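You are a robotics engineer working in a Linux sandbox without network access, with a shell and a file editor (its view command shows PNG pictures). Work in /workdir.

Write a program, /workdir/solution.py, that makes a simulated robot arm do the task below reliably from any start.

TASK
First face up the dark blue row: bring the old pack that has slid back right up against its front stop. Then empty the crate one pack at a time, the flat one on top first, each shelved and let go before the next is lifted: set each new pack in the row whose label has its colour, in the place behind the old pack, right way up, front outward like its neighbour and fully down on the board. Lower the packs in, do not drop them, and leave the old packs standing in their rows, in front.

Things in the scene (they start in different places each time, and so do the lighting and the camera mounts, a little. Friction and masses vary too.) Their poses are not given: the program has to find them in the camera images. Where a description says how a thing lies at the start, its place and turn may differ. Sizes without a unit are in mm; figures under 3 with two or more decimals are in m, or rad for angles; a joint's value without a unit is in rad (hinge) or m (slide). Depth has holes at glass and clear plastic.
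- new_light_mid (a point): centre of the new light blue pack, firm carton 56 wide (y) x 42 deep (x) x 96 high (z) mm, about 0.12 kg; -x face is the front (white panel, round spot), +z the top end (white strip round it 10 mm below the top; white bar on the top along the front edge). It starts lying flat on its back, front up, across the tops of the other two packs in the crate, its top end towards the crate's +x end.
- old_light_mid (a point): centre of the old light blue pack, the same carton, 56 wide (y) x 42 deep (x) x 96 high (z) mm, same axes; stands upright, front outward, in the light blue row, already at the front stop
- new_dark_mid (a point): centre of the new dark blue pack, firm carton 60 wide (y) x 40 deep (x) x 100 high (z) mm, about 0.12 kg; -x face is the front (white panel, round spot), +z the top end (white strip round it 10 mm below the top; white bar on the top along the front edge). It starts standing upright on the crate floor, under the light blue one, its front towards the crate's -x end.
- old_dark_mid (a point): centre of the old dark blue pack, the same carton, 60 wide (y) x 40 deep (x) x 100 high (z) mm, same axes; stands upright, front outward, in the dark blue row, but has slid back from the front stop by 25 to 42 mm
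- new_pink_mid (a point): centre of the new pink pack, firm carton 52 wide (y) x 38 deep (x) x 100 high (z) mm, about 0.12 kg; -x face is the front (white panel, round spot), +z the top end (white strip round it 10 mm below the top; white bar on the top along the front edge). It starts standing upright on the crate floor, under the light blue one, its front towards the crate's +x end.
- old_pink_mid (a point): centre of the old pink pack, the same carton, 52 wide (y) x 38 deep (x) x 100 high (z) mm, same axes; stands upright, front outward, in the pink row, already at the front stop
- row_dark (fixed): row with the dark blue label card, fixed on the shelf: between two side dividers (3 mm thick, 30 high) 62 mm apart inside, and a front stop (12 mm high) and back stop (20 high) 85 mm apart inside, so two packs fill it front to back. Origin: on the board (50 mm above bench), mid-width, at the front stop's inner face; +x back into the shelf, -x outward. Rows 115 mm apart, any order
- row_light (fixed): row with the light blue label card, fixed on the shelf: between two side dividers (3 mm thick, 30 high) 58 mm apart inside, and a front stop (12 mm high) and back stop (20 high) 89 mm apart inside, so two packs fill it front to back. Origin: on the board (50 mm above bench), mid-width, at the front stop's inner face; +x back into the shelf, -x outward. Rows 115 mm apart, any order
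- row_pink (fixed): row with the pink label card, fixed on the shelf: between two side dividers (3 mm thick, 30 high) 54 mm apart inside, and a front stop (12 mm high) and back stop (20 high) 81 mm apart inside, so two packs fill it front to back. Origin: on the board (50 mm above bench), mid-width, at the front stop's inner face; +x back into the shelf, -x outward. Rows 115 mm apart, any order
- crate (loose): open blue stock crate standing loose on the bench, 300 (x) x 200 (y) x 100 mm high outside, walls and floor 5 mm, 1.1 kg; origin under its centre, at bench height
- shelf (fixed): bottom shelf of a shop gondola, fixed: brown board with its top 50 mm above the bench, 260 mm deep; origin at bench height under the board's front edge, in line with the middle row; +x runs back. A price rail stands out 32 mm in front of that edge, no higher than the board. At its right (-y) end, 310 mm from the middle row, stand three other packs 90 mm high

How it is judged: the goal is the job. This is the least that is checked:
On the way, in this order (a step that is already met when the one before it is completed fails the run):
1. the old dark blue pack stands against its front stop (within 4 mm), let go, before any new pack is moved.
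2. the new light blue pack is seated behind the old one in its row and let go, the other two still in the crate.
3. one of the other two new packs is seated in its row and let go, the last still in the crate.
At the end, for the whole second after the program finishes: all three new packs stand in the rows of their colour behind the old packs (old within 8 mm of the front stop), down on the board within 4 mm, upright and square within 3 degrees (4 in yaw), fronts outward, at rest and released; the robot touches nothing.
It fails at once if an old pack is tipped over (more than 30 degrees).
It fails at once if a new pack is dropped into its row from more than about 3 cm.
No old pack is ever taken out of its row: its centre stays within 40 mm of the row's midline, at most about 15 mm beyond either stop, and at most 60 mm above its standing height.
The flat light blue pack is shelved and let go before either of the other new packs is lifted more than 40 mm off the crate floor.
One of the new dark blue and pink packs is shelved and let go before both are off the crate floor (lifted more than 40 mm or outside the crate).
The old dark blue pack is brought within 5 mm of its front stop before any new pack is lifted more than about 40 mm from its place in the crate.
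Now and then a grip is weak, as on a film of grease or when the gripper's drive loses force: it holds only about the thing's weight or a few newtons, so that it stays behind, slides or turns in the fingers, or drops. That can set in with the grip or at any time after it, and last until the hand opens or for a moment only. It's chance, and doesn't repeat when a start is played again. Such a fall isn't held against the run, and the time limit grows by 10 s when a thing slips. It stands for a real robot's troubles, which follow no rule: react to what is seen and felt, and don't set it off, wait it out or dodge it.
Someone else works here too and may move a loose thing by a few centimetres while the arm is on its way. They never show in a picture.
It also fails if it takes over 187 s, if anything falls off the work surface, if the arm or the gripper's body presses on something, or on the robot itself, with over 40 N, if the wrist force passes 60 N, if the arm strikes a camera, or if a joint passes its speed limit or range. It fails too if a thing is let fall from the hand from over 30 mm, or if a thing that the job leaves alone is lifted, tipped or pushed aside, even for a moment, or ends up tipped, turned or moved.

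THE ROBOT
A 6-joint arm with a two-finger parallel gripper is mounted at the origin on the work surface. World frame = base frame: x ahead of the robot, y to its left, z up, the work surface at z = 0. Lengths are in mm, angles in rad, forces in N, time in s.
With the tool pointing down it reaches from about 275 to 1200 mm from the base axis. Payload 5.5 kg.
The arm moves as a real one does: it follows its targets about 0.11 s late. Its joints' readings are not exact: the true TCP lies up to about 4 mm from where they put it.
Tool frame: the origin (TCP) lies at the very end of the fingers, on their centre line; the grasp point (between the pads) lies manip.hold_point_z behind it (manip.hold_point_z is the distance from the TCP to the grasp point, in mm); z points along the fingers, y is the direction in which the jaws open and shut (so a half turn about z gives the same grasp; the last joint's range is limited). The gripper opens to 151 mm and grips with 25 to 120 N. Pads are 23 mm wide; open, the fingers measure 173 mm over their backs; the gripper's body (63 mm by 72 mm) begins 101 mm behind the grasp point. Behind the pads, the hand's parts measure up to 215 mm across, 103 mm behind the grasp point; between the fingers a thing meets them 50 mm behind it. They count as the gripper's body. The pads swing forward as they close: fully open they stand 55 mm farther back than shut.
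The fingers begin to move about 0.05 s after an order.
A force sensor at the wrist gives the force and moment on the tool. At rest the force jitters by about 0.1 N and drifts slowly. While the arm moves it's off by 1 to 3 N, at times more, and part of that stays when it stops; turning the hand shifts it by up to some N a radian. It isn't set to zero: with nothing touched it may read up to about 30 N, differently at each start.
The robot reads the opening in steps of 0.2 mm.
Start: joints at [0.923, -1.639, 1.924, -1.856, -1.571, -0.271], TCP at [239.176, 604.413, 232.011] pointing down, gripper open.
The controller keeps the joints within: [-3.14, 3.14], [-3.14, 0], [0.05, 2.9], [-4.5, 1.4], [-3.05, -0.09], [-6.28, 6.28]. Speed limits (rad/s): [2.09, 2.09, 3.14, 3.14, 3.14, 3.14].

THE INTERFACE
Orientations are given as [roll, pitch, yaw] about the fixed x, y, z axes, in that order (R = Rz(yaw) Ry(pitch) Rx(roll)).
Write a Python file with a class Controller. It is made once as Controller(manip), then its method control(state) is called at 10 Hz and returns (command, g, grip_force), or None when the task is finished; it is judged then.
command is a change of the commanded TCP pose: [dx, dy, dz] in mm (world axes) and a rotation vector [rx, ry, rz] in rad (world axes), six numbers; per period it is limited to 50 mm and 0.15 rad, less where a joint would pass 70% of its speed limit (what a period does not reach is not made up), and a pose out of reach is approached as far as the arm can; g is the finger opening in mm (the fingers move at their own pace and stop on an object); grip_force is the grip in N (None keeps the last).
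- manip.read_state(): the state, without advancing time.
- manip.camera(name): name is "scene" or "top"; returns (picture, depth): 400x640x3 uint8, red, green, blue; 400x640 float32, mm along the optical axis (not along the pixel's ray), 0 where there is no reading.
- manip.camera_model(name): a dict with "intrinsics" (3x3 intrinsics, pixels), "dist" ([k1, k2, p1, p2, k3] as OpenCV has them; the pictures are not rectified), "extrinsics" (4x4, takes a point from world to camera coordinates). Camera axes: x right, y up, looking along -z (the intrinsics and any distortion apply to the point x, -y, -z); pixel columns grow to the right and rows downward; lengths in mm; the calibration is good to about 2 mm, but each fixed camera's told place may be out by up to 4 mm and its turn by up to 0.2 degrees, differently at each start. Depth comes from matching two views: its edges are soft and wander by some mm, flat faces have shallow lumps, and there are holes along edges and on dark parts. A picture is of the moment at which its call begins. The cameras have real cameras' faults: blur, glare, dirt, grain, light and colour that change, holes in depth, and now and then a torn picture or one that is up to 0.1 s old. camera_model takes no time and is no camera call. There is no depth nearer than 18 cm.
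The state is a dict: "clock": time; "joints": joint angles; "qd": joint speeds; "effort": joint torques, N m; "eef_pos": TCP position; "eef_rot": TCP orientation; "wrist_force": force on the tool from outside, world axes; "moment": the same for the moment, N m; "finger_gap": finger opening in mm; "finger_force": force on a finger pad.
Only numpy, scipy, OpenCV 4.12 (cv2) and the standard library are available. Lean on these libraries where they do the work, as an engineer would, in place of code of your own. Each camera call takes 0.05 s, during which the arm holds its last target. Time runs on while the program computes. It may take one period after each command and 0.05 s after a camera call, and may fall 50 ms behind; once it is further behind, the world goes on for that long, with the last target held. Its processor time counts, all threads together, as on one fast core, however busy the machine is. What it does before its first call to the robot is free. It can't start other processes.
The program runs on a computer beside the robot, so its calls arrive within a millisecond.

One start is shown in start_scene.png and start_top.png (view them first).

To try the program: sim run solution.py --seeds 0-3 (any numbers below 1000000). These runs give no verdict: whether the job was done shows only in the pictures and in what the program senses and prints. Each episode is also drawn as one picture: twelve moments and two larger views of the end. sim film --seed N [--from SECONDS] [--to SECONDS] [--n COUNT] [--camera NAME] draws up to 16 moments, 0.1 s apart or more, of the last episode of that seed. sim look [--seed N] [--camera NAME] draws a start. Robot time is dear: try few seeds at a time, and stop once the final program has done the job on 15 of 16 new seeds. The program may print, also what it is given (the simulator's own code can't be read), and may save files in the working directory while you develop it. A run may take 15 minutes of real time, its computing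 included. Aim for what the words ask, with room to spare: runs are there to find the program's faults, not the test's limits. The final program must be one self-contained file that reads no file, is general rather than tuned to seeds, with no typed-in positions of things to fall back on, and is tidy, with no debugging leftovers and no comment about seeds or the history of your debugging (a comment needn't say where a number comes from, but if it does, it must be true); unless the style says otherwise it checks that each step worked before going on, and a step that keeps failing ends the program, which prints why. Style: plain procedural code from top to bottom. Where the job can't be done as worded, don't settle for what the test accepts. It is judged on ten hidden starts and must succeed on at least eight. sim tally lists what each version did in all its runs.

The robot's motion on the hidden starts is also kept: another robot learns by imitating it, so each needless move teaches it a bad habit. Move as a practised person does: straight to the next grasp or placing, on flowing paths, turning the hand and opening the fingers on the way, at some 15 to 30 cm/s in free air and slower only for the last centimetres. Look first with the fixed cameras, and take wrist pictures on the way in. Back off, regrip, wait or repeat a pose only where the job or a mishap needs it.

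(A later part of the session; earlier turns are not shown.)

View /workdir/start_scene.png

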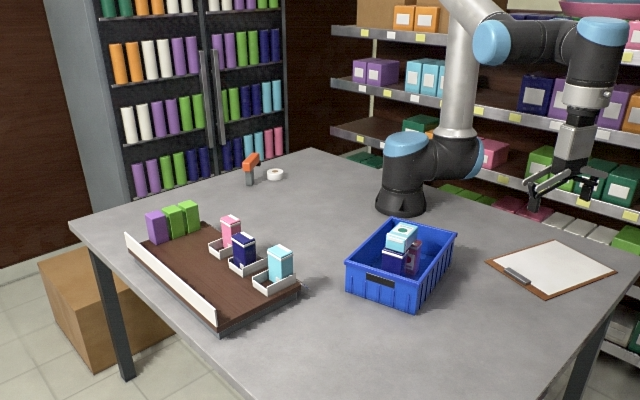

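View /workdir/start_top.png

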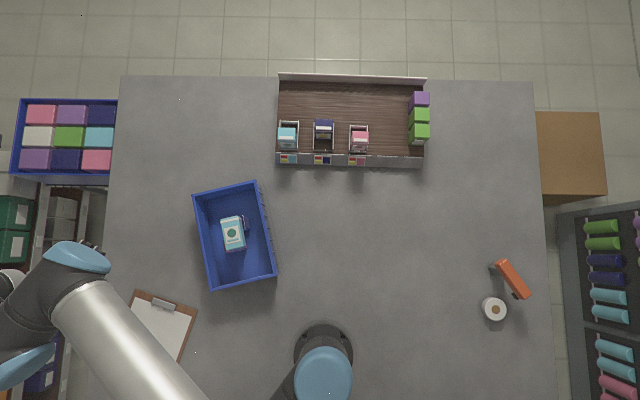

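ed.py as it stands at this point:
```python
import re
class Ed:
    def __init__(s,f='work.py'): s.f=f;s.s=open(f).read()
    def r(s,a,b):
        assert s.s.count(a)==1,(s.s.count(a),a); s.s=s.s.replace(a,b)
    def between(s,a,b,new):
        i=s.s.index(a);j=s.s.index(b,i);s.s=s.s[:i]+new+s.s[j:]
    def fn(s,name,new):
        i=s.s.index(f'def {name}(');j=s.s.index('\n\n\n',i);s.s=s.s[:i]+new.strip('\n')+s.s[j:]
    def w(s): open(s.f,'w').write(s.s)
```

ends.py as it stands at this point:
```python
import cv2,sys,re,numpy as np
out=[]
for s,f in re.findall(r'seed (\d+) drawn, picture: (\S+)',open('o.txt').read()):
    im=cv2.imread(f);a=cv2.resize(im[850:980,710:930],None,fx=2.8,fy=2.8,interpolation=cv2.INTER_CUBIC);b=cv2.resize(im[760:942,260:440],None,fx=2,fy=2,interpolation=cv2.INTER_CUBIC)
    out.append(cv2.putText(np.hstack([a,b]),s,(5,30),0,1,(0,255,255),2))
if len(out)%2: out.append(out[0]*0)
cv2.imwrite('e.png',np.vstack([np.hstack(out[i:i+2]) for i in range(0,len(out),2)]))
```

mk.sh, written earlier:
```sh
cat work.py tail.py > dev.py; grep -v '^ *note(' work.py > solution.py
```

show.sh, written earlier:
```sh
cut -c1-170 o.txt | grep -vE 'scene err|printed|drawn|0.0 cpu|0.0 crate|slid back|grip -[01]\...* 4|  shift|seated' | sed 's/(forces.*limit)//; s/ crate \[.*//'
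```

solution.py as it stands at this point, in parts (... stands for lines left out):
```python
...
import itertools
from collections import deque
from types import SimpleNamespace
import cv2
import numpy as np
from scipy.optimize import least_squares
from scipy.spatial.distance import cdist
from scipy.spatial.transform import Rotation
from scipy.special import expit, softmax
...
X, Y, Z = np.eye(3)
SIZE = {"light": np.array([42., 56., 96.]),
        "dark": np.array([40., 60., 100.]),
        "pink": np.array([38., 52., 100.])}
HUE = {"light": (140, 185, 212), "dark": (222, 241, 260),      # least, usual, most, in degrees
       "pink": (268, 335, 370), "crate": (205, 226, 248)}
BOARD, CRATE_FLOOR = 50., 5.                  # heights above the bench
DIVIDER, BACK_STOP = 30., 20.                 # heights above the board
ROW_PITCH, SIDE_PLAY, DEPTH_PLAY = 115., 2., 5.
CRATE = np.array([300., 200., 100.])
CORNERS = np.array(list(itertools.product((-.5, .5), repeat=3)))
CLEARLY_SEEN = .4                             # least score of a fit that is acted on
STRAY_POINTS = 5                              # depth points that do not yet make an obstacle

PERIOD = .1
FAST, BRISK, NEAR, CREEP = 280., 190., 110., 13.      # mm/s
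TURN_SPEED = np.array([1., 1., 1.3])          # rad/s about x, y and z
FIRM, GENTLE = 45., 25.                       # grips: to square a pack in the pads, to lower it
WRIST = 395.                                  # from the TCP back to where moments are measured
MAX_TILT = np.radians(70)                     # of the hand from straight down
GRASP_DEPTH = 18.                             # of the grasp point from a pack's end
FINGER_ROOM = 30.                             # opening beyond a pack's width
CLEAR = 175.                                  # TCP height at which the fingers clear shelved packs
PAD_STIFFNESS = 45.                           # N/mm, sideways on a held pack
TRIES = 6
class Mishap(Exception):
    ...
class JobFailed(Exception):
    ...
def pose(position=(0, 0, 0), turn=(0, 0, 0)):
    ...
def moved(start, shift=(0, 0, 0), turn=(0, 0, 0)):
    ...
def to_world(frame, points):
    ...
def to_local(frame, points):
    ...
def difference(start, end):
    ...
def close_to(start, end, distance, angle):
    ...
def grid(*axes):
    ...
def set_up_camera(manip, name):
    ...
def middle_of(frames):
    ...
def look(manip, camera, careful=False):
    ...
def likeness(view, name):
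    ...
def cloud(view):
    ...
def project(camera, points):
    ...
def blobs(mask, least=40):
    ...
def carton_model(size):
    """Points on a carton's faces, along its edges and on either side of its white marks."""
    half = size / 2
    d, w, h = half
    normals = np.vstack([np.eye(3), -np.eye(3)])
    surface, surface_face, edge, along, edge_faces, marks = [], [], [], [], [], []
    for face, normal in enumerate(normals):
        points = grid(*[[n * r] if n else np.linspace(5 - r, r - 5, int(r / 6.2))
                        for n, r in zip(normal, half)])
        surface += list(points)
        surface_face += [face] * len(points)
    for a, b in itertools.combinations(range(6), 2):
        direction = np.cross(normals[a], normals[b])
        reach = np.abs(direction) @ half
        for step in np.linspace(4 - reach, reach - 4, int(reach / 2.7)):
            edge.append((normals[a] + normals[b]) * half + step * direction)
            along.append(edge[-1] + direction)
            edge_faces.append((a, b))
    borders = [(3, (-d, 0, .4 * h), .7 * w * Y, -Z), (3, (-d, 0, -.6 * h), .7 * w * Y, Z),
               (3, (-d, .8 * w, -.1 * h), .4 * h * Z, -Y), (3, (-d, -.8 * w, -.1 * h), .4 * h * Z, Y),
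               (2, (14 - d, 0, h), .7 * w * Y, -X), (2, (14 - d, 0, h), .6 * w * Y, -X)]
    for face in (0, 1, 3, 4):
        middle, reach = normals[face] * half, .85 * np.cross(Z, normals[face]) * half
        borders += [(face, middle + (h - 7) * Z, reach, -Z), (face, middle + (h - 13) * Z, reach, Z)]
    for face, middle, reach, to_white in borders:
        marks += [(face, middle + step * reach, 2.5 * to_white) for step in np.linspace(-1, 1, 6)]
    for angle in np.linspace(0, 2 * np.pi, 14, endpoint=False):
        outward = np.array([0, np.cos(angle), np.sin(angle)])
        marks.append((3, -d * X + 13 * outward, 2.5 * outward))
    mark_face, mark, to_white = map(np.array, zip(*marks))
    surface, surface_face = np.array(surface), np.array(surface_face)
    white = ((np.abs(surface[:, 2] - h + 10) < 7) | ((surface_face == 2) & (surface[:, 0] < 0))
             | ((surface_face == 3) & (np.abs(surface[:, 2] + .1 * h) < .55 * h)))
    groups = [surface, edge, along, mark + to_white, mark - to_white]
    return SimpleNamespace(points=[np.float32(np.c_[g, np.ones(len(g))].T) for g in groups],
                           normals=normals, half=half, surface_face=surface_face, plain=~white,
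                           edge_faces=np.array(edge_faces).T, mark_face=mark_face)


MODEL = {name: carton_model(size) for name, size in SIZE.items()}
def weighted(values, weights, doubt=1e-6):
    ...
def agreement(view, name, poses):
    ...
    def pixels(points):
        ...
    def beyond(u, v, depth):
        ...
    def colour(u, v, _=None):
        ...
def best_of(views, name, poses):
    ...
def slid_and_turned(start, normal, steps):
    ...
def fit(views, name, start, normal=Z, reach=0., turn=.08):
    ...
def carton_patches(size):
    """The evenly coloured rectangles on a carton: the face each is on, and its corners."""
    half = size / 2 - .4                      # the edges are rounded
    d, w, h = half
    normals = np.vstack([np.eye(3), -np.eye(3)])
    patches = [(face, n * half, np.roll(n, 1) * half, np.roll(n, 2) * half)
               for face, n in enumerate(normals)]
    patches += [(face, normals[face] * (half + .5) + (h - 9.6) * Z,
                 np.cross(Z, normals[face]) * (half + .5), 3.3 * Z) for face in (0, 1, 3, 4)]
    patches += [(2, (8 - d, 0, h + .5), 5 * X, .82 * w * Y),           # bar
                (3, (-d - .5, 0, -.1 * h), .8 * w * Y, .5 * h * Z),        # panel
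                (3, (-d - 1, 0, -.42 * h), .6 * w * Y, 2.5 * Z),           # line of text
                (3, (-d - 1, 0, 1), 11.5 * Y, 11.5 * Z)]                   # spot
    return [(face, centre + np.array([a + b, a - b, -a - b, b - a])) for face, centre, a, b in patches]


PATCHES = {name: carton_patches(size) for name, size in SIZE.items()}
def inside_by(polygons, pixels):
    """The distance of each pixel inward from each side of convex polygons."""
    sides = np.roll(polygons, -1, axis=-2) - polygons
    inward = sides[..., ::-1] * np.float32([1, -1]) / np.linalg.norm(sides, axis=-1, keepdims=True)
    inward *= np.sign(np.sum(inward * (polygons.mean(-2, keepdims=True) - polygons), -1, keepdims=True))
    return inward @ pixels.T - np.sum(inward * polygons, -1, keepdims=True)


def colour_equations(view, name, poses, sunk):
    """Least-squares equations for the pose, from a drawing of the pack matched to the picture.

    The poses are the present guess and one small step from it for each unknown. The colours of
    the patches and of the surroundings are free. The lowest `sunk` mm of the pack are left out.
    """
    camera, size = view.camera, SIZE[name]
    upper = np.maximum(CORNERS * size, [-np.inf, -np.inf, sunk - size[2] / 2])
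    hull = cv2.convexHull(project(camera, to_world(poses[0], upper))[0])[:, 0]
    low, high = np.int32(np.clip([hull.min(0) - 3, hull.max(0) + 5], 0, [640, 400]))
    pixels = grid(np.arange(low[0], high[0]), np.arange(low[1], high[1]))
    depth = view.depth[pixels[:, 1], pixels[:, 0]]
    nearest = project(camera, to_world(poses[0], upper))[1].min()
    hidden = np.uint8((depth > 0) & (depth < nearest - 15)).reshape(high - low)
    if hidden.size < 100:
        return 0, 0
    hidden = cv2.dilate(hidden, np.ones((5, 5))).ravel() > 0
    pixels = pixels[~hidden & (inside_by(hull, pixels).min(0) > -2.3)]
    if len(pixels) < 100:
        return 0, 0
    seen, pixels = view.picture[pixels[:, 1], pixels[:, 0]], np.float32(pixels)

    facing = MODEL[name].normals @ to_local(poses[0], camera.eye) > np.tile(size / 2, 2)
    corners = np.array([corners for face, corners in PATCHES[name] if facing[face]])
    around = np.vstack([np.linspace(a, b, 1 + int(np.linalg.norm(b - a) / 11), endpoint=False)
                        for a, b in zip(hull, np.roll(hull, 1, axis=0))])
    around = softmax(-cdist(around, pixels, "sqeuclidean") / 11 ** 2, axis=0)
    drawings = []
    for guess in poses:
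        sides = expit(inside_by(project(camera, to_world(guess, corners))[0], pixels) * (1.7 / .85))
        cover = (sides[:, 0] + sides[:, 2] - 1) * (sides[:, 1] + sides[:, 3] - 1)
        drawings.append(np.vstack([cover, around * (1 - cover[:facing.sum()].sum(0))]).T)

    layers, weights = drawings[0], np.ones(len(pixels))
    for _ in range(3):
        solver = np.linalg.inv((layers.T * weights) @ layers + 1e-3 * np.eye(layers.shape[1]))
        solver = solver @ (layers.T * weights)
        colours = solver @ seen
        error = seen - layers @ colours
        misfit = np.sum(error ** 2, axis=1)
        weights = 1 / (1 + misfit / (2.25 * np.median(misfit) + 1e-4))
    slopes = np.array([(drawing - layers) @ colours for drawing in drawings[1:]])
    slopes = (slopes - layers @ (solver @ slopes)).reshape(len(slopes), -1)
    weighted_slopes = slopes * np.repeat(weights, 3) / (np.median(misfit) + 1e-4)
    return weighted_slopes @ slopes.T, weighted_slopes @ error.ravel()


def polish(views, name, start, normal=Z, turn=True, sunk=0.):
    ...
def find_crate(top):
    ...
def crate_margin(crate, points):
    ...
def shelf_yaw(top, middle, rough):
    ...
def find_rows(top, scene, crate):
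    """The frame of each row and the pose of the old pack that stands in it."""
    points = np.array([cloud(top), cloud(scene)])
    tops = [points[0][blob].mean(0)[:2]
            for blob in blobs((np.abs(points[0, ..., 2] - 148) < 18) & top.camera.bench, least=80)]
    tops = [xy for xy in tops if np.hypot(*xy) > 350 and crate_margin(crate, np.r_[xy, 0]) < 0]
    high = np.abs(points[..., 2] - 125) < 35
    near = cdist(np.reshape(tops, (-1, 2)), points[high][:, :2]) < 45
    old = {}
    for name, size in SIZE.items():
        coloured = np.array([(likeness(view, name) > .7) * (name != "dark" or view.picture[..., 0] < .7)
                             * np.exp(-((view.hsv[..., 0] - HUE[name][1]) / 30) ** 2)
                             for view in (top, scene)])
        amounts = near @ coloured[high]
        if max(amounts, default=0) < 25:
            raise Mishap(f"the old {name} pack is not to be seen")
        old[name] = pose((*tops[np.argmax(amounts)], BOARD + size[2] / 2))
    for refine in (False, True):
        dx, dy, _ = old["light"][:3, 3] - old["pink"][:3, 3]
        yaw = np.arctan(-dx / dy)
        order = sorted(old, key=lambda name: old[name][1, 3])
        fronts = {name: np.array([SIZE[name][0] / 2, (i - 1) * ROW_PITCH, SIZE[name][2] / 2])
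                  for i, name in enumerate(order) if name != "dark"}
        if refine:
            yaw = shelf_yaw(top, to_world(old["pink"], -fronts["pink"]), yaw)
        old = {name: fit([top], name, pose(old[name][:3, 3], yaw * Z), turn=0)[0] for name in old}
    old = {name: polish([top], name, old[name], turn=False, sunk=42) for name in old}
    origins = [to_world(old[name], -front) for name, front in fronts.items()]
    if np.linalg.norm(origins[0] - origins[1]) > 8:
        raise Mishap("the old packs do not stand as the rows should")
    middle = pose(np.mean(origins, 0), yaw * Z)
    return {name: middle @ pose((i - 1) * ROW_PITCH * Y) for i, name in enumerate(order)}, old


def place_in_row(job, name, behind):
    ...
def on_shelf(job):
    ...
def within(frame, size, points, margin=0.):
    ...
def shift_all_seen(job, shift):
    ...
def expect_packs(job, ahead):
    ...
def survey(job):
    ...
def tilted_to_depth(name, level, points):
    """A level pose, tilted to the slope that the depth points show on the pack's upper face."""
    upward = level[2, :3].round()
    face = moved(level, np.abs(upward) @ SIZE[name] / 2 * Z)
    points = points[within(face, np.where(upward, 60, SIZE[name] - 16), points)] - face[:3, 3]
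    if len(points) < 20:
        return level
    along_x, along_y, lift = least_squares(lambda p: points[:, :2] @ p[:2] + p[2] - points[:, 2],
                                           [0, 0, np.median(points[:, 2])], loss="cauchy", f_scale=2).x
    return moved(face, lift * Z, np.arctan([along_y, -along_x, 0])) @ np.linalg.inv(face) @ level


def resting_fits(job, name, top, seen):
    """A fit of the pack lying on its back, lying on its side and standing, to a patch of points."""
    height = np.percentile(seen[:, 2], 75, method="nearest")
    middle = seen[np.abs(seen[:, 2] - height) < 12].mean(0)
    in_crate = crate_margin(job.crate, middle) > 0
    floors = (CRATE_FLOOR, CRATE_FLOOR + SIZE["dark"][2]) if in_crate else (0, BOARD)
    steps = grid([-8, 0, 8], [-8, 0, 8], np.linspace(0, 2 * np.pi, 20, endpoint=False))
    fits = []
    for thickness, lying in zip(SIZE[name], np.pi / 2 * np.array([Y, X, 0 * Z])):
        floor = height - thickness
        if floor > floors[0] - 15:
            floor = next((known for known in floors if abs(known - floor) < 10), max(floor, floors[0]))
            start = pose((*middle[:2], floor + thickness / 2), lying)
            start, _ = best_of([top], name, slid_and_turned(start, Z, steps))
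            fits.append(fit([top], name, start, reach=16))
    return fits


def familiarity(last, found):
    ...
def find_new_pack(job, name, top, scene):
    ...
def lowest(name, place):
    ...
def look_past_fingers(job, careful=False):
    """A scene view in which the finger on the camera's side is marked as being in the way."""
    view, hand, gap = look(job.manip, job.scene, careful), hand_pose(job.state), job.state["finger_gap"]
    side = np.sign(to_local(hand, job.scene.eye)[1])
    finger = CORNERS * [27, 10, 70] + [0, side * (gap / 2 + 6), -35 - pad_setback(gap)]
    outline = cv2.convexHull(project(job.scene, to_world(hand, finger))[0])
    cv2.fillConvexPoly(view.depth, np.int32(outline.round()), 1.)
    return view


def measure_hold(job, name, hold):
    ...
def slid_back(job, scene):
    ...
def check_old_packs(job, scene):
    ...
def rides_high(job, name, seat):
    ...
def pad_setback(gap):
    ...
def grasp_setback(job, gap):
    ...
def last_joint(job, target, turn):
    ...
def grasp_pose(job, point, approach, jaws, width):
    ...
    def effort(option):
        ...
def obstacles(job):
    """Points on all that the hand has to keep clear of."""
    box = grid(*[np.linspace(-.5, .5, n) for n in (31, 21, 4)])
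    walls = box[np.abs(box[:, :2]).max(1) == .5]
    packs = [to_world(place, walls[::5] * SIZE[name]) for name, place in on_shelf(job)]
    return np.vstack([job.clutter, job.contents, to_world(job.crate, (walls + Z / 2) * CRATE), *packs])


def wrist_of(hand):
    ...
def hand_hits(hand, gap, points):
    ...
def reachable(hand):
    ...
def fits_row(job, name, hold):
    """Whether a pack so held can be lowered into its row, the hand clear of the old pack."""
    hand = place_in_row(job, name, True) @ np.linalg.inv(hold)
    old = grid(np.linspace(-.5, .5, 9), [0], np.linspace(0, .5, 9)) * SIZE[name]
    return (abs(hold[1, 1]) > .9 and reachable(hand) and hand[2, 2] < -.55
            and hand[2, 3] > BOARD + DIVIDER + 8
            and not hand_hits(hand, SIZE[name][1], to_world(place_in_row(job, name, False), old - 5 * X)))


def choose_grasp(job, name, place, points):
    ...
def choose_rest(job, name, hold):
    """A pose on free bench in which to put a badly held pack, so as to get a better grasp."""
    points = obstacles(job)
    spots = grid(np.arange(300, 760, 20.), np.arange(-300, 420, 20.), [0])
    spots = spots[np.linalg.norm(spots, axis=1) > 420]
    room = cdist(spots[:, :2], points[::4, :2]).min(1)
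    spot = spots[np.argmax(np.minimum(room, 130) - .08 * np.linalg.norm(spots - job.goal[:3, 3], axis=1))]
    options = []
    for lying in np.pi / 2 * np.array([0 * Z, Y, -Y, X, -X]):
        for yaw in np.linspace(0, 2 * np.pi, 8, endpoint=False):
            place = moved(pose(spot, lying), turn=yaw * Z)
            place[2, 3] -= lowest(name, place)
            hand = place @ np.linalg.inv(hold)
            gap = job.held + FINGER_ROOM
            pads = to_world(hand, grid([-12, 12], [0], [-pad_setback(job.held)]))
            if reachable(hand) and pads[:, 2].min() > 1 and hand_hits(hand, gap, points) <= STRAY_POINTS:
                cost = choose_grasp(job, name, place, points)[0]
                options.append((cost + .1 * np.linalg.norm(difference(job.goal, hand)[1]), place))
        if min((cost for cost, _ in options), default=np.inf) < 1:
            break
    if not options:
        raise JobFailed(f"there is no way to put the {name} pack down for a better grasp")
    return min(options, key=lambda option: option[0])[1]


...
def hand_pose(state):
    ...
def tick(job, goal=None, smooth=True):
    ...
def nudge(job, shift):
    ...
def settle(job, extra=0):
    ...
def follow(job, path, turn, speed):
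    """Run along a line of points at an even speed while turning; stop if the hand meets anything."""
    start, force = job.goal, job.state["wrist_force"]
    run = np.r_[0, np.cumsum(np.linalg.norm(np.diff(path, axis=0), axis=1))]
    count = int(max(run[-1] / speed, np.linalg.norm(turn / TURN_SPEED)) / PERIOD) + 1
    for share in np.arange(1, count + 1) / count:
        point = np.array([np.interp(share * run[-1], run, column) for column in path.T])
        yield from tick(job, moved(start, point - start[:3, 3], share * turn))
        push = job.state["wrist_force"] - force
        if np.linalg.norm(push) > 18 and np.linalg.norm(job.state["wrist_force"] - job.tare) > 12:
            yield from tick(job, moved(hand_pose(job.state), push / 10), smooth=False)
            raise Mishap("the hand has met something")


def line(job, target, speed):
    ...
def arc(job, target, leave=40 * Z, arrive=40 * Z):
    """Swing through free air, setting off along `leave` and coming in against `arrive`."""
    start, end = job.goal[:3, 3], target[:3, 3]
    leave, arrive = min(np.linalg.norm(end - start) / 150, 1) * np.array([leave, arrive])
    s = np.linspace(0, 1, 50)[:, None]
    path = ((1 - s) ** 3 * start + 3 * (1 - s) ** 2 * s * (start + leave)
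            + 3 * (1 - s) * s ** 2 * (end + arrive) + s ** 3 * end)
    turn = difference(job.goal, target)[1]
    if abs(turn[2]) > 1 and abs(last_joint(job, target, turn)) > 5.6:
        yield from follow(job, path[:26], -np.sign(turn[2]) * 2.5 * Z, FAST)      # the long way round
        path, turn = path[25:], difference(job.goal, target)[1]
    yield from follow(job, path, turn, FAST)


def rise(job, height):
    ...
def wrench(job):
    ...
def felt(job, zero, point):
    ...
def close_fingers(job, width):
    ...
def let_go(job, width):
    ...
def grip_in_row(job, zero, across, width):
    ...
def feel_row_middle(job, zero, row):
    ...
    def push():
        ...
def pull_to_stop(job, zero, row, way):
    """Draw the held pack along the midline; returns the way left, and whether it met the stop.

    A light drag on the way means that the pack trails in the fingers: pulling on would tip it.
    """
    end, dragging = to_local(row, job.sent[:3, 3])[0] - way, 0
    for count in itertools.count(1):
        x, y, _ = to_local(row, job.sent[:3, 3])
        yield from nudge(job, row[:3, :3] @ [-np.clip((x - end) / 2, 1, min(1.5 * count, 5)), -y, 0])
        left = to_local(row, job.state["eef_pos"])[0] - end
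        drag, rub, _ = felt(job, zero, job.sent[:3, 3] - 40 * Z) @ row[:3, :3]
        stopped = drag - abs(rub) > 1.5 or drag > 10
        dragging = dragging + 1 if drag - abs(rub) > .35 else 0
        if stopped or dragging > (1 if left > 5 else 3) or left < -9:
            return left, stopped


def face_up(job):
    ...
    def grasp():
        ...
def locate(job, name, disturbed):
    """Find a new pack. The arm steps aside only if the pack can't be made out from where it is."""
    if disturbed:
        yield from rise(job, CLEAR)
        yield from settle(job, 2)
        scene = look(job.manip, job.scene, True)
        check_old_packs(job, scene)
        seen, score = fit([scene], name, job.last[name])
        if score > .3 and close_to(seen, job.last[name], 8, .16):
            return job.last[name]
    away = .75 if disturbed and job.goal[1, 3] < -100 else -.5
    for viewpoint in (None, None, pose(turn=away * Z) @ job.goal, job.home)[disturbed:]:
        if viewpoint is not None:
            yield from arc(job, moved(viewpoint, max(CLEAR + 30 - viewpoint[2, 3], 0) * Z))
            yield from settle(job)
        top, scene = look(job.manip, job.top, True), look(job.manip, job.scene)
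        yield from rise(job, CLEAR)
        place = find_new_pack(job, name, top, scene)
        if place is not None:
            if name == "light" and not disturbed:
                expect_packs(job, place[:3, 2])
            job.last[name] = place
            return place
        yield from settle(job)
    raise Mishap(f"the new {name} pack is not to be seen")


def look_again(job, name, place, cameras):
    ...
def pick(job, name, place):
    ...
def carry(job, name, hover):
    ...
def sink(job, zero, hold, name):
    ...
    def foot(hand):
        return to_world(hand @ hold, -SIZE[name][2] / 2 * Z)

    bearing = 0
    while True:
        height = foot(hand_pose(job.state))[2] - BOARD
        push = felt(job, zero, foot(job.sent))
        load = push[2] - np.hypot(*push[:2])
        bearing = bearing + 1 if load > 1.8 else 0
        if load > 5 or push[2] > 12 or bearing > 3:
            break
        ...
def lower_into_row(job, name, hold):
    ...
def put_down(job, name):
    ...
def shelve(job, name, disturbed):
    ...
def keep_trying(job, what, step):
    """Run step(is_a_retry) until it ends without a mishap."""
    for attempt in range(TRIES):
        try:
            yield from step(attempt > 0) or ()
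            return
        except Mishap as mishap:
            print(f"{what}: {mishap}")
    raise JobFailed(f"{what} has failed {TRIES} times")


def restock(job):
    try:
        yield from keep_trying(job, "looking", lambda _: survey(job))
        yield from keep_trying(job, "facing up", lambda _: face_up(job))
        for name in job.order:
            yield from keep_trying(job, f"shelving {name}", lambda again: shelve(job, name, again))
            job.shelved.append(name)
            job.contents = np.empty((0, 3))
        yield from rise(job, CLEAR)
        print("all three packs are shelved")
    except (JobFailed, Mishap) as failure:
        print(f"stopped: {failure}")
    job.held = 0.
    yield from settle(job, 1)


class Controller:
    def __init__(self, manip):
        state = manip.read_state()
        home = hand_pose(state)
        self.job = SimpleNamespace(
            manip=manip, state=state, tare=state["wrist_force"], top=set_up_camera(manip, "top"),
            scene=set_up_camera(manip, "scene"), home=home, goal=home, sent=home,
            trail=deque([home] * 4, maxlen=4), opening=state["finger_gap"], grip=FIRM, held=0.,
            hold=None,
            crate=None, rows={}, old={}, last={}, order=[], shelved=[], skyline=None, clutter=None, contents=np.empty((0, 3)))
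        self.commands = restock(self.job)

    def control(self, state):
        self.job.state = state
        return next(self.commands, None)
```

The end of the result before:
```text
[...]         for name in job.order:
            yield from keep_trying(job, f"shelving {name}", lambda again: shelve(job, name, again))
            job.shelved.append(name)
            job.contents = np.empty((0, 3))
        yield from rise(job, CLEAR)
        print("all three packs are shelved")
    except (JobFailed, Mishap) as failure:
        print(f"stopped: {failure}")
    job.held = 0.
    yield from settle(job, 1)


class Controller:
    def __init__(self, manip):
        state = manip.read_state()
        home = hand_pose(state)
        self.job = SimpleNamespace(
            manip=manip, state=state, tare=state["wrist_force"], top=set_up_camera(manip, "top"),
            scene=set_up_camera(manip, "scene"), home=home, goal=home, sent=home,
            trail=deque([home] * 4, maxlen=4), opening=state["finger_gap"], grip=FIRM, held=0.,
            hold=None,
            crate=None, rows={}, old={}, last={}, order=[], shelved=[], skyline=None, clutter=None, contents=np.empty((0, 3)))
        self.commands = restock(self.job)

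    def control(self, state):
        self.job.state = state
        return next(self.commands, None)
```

```bash
cd /workdir; python3 - <<'E'
from ed import *
e=Ed()
e.fn('survey','''
def align_cameras(job, scene):
    """Shift the cameras' told places so that both show the old packs in the same spot."""
    errors = []
    for name, standing in job.old.items():
        seen, _ = fit([scene], name, standing, reach=24, turn=0)
        error, _ = difference(polish([scene], name, seen, turn=False, sunk=SUNK), standing)
        ray = standing[:3, 3] - job.scene.eye
        errors.append(error - ray * (error @ ray) / (ray @ ray))
    error = np.mean(errors, 0)
    job.scene.eye = job.scene.eye + error
    sideways = np.cross(Z, ray) / np.linalg.norm(ray[:2])
    shift_all_seen(job, -sideways * (error @ sideways) / 2)       # each camera takes half the blame


def unpacking_order(job, scene):
    """The flat pack first, then the one that would hide the other from the scene camera."""
    pink = to_local(job.crate, cloud(scene)[likeness(scene, "pink") > .9])
    pink = pink[np.all(np.abs(pink - [0, 0, 60]) < [130, 80, 45], axis=1)]
    pink_in_front = np.count_nonzero(pink[:, 0] > 0) > max(len(pink) / 2, 40)
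    return ["light", "pink", "dark"] if pink_in_front else ["light", "dark", "pink"]


def map_surroundings(job, top):
    """Record what stands outside the crate: it is to be avoided, and none of it is a new pack."""
    points = cloud(top)
    heights = points[..., 2] * (crate_margin(job.crate, points) < -25)
    job.skyline = cv2.dilate(heights * (heights < 260), np.ones((5, 5)))
    job.clutter = points[top.camera.bench & (heights > 20) & (heights < 180)][::3]
    for name, standing in job.old.items():
        job.clutter = job.clutter[~within(standing, SIZE[name], job.clutter, 15)]


def survey(job):
    """The first look: find the crate, the rows and the old packs."""
    top, scene = look(job.manip, job.top, True), look(job.manip, job.scene, True)
    job.crate = find_crate(top)
    if job.crate is None:
        raise Mishap("the crate is not to be seen")
    job.rows, job.old = find_rows(top, scene, job.crate)
    align_cameras(job, scene)
    map_surroundings(job, top)
    expect_packs(job, job.crate[:3, 0])
    job.order = unpacking_order(job, scene)
''')
e.s=e.s.replace("sunk=42","sunk=SUNK")
e.r("CLEARLY_SEEN = .4 ","SUNK = 42.                                    # foot of a standing pack that is hidden or shaded\nCLEARLY_SEEN = .4 ")
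e.r("(1.7 / .85)","2")
e.r("        if load > 5 or push[2] > 12 or bearing > 3:\n","        free_run = 3 < height < BACK_STOP - 5         # nothing there on which to rest lightly\n        if load > 5 or push[2] > 12 or (bearing > 3 and not free_run):\n")
e.r('''        yield from rise(job, CLEAR)
        print("all''','''        yield from rise(job, CLEAR)
        yield from settle(job)
        check_old_packs(job, look(job.manip, job.scene))
        print("all''')
e.r('''        print(f"stopped: {failure}")
    job.held = 0.
    yield from settle(job, 1)
''','''        print(f"stopped: {failure}")
''')
e.r("step(attempt > 0) or ()\n","step(attempt > 0) or ()        # a step that only looks returns None\n")
e.between("        self.job = SimpleNamespace(","        self.commands",'''        self.job = SimpleNamespace(
            manip=manip, state=state, home=home, tare=state["wrist_force"],
            top=set_up_camera(manip, "top"), scene=set_up_camera(manip, "scene"),
            goal=home, trail=deque([home] * 4, maxlen=4), sent=home,      # see tick
            opening=state["finger_gap"], grip=FIRM,
            held=0., hold=None,               # the width gripped; the pack's pose in the tool frame
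            crate=None, rows={}, old={},      # poses of the crate, the rows and the old packs
            last={}, order=[], shelved=[],    # the new packs: where last known, to do, done
            skyline=None, clutter=None, contents=np.empty((0, 3)))        # what is in the way
''')
e.r("(3, (-d, .8 * w, -.1 * h), .4 * h * Z, -Y), (3,","(3, (-d, .8 * w, -.1 * h), .4 * h * Z, -Y),\n               (3,")
e.r("reach, -Z), (face, middle + (h - 13)","reach, -Z),\n                    (face, middle + (h - 13)")
e.r("b - a])) for face, centre","b - a]))\n            for face, centre")
e.r("5 * X, .82 * w * Y),           # bar","5 * X, .82 * w * Y),               # bar")
e.r("    inward *= np.sign(np.sum(inward * (polygons.mean(-2, keepdims=True) - polygons), -1, keepdims=True))","    to_middle = polygons.mean(-2, keepdims=True) - polygons\n    inward *= np.sign(np.sum(inward * to_middle, -1, keepdims=True))")
e.r('> .7) * (name != "dark"','> .7)\n                             * (name != "dark" or view.picture[..., 0] < .7)XX');e.r('XX or view.picture[..., 0] < .7)','')
e.r('''least_squares(lambda p: points[:, :2] @ p[:2] + p[2] - points[:, 2],
                                           [0, 0,''','''least_squares(
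        lambda p: points[:, :2] @ p[:2] + p[2] - points[:, 2],
        [0, 0,''')
e.r("            floor = next((known for known in floors if abs(known - floor) < 10), max(floor, floors[0]))","            floor = max(floor, floors[0])\n            floor = next((known for known in floors if abs(known - floor) < 10), floor)")
e.r('''    view, hand, gap = look(job.manip, job.scene, careful), hand_pose''','''    view = look(job.manip, job.scene, careful)
    hand, gap = hand_pose''')
e.r("    return np.vstack([job.clutter, job.contents, to_world(job.crate, (walls + Z / 2) * CRATE), *packs])","    crate = to_world(job.crate, (walls + Z / 2) * CRATE)\n    return np.vstack([job.clutter, job.contents, crate, *packs])")
e.r("    return (abs(hold[1, 1])","    old = to_world(place_in_row(job, name, False), old - 5 * X)       # less the cameras' error\n    return (abs(hold[1, 1])")
e.r("DIVIDER + 8\n            and not hand_hits(hand, SIZE[name][1], to_world(place_in_row(job, name, False), old - 5 * X)))","DIVIDER + 8 and not hand_hits(hand, SIZE[name][1], old))")
e.r("    spot = spots[np.argmax(np.minimum(room, 130) - .08 * np.linalg.norm(spots - job.goal[:3, 3], axis=1))]","    way = np.linalg.norm(spots - job.goal[:3, 3], axis=1)\n    spot = spots[np.argmax(np.minimum(room, 130) - .08 * way)]")
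e.r("            gap = job.held + FINGER_ROOM\n","            free = hand_hits(hand, job.held + FINGER_ROOM, points) <= STRAY_POINTS\n")
e.r("if reachable(hand) and pads[:, 2].min() > 1 and hand_hits(hand, gap, points) <= STRAY_POINTS:","if free and reachable(hand) and pads[:, 2].min() > 1:")
e.r("Run along a line of points at an even speed while turning; stop if the hand meets anything.","Run along a path at an even speed while turning; stop if the hand meets anything.")
e.r("FAST)      # the long way round","FAST)  # the long way round")
e.r('''        yield from nudge(job, row[:3, :3] @ [-np.clip((x - end) / 2, 1, min(1.5 * count, 5)), -y, 0])''','''        step = np.clip((x - end) / 2, 1, min(1.5 * count, 5))
        yield from nudge(job, row[:3, :3] @ [-step, -y, 0])''')
e.w()
E
sh mk.sh; awk 'length>100{print FILENAME":"FNR": "length}' solution.py; grep -c note solution.py; grep '^def ' solution.py | sort | uniq -d; wc -l solution.py; rm -f data/i* data/r*; sim run solution.py --seeds 100-107 > o.txt 2>&1; sh show.sh; python3 ends.py
```

View /workdir/e.png

```text
solution.py:714: 102
0
1227 solution.py
seed 100: ran (45.03 s, 0.17 s of it while the program computed)
  peaks : {'wrist_N': 17.33, 'joint_speed': 0.55}
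    all three packs are shelved
seed 101: ran (50.58 s, 0.12 s of it while the program computed)
  peaks : {'wrist_N': 17.09, 'joint_speed': 0.48}
    facing up: the old dark pack has not come firmly against its stop
    facing up: the old dark pack has not come firmly against its stop
    all three packs are shelved
seed 102: ran (44.03 s, 0.17 s of it while the program computed)
  peaks : {'wrist_N': 18.8, 'joint_speed': 0.32}
    all three packs are shelved
seed 103: ran (46.07 s, 0.12 s of it while the program computed)
  peaks : {'wrist_N': 22.58, 'joint_speed': 0.54}
    all three packs are shelved
seed 104: ran (43.56 s, 0.11 s of it while the program computed)
  peaks : {'wrist_N': 18.44, 'joint_speed': 0.35}
    all three packs are shelved
seed 105: ran (44.33 s, 0.13 s of it while the program computed)
  peaks : {'wrist_N': 28.2, 'joint_speed': 0.49}
    the light pack has shifted in the fingers
    all three packs are shelved
seed 106: ran (44.48 s, 0.13 s of it while the program computed)
  peaks : {'wrist_N': 22.73, 'joint_speed': 0.35}
    all three packs are shelved
seed 107: ran (42.58 s, 0.12 s of it while the program computed)
  peaks : {'wrist_N': 16.43, 'joint_speed': 0.36}
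    the light pack has shifted in the fingers
    the light pack has shifted in the fingers
    all three packs are shelved
8 run
```

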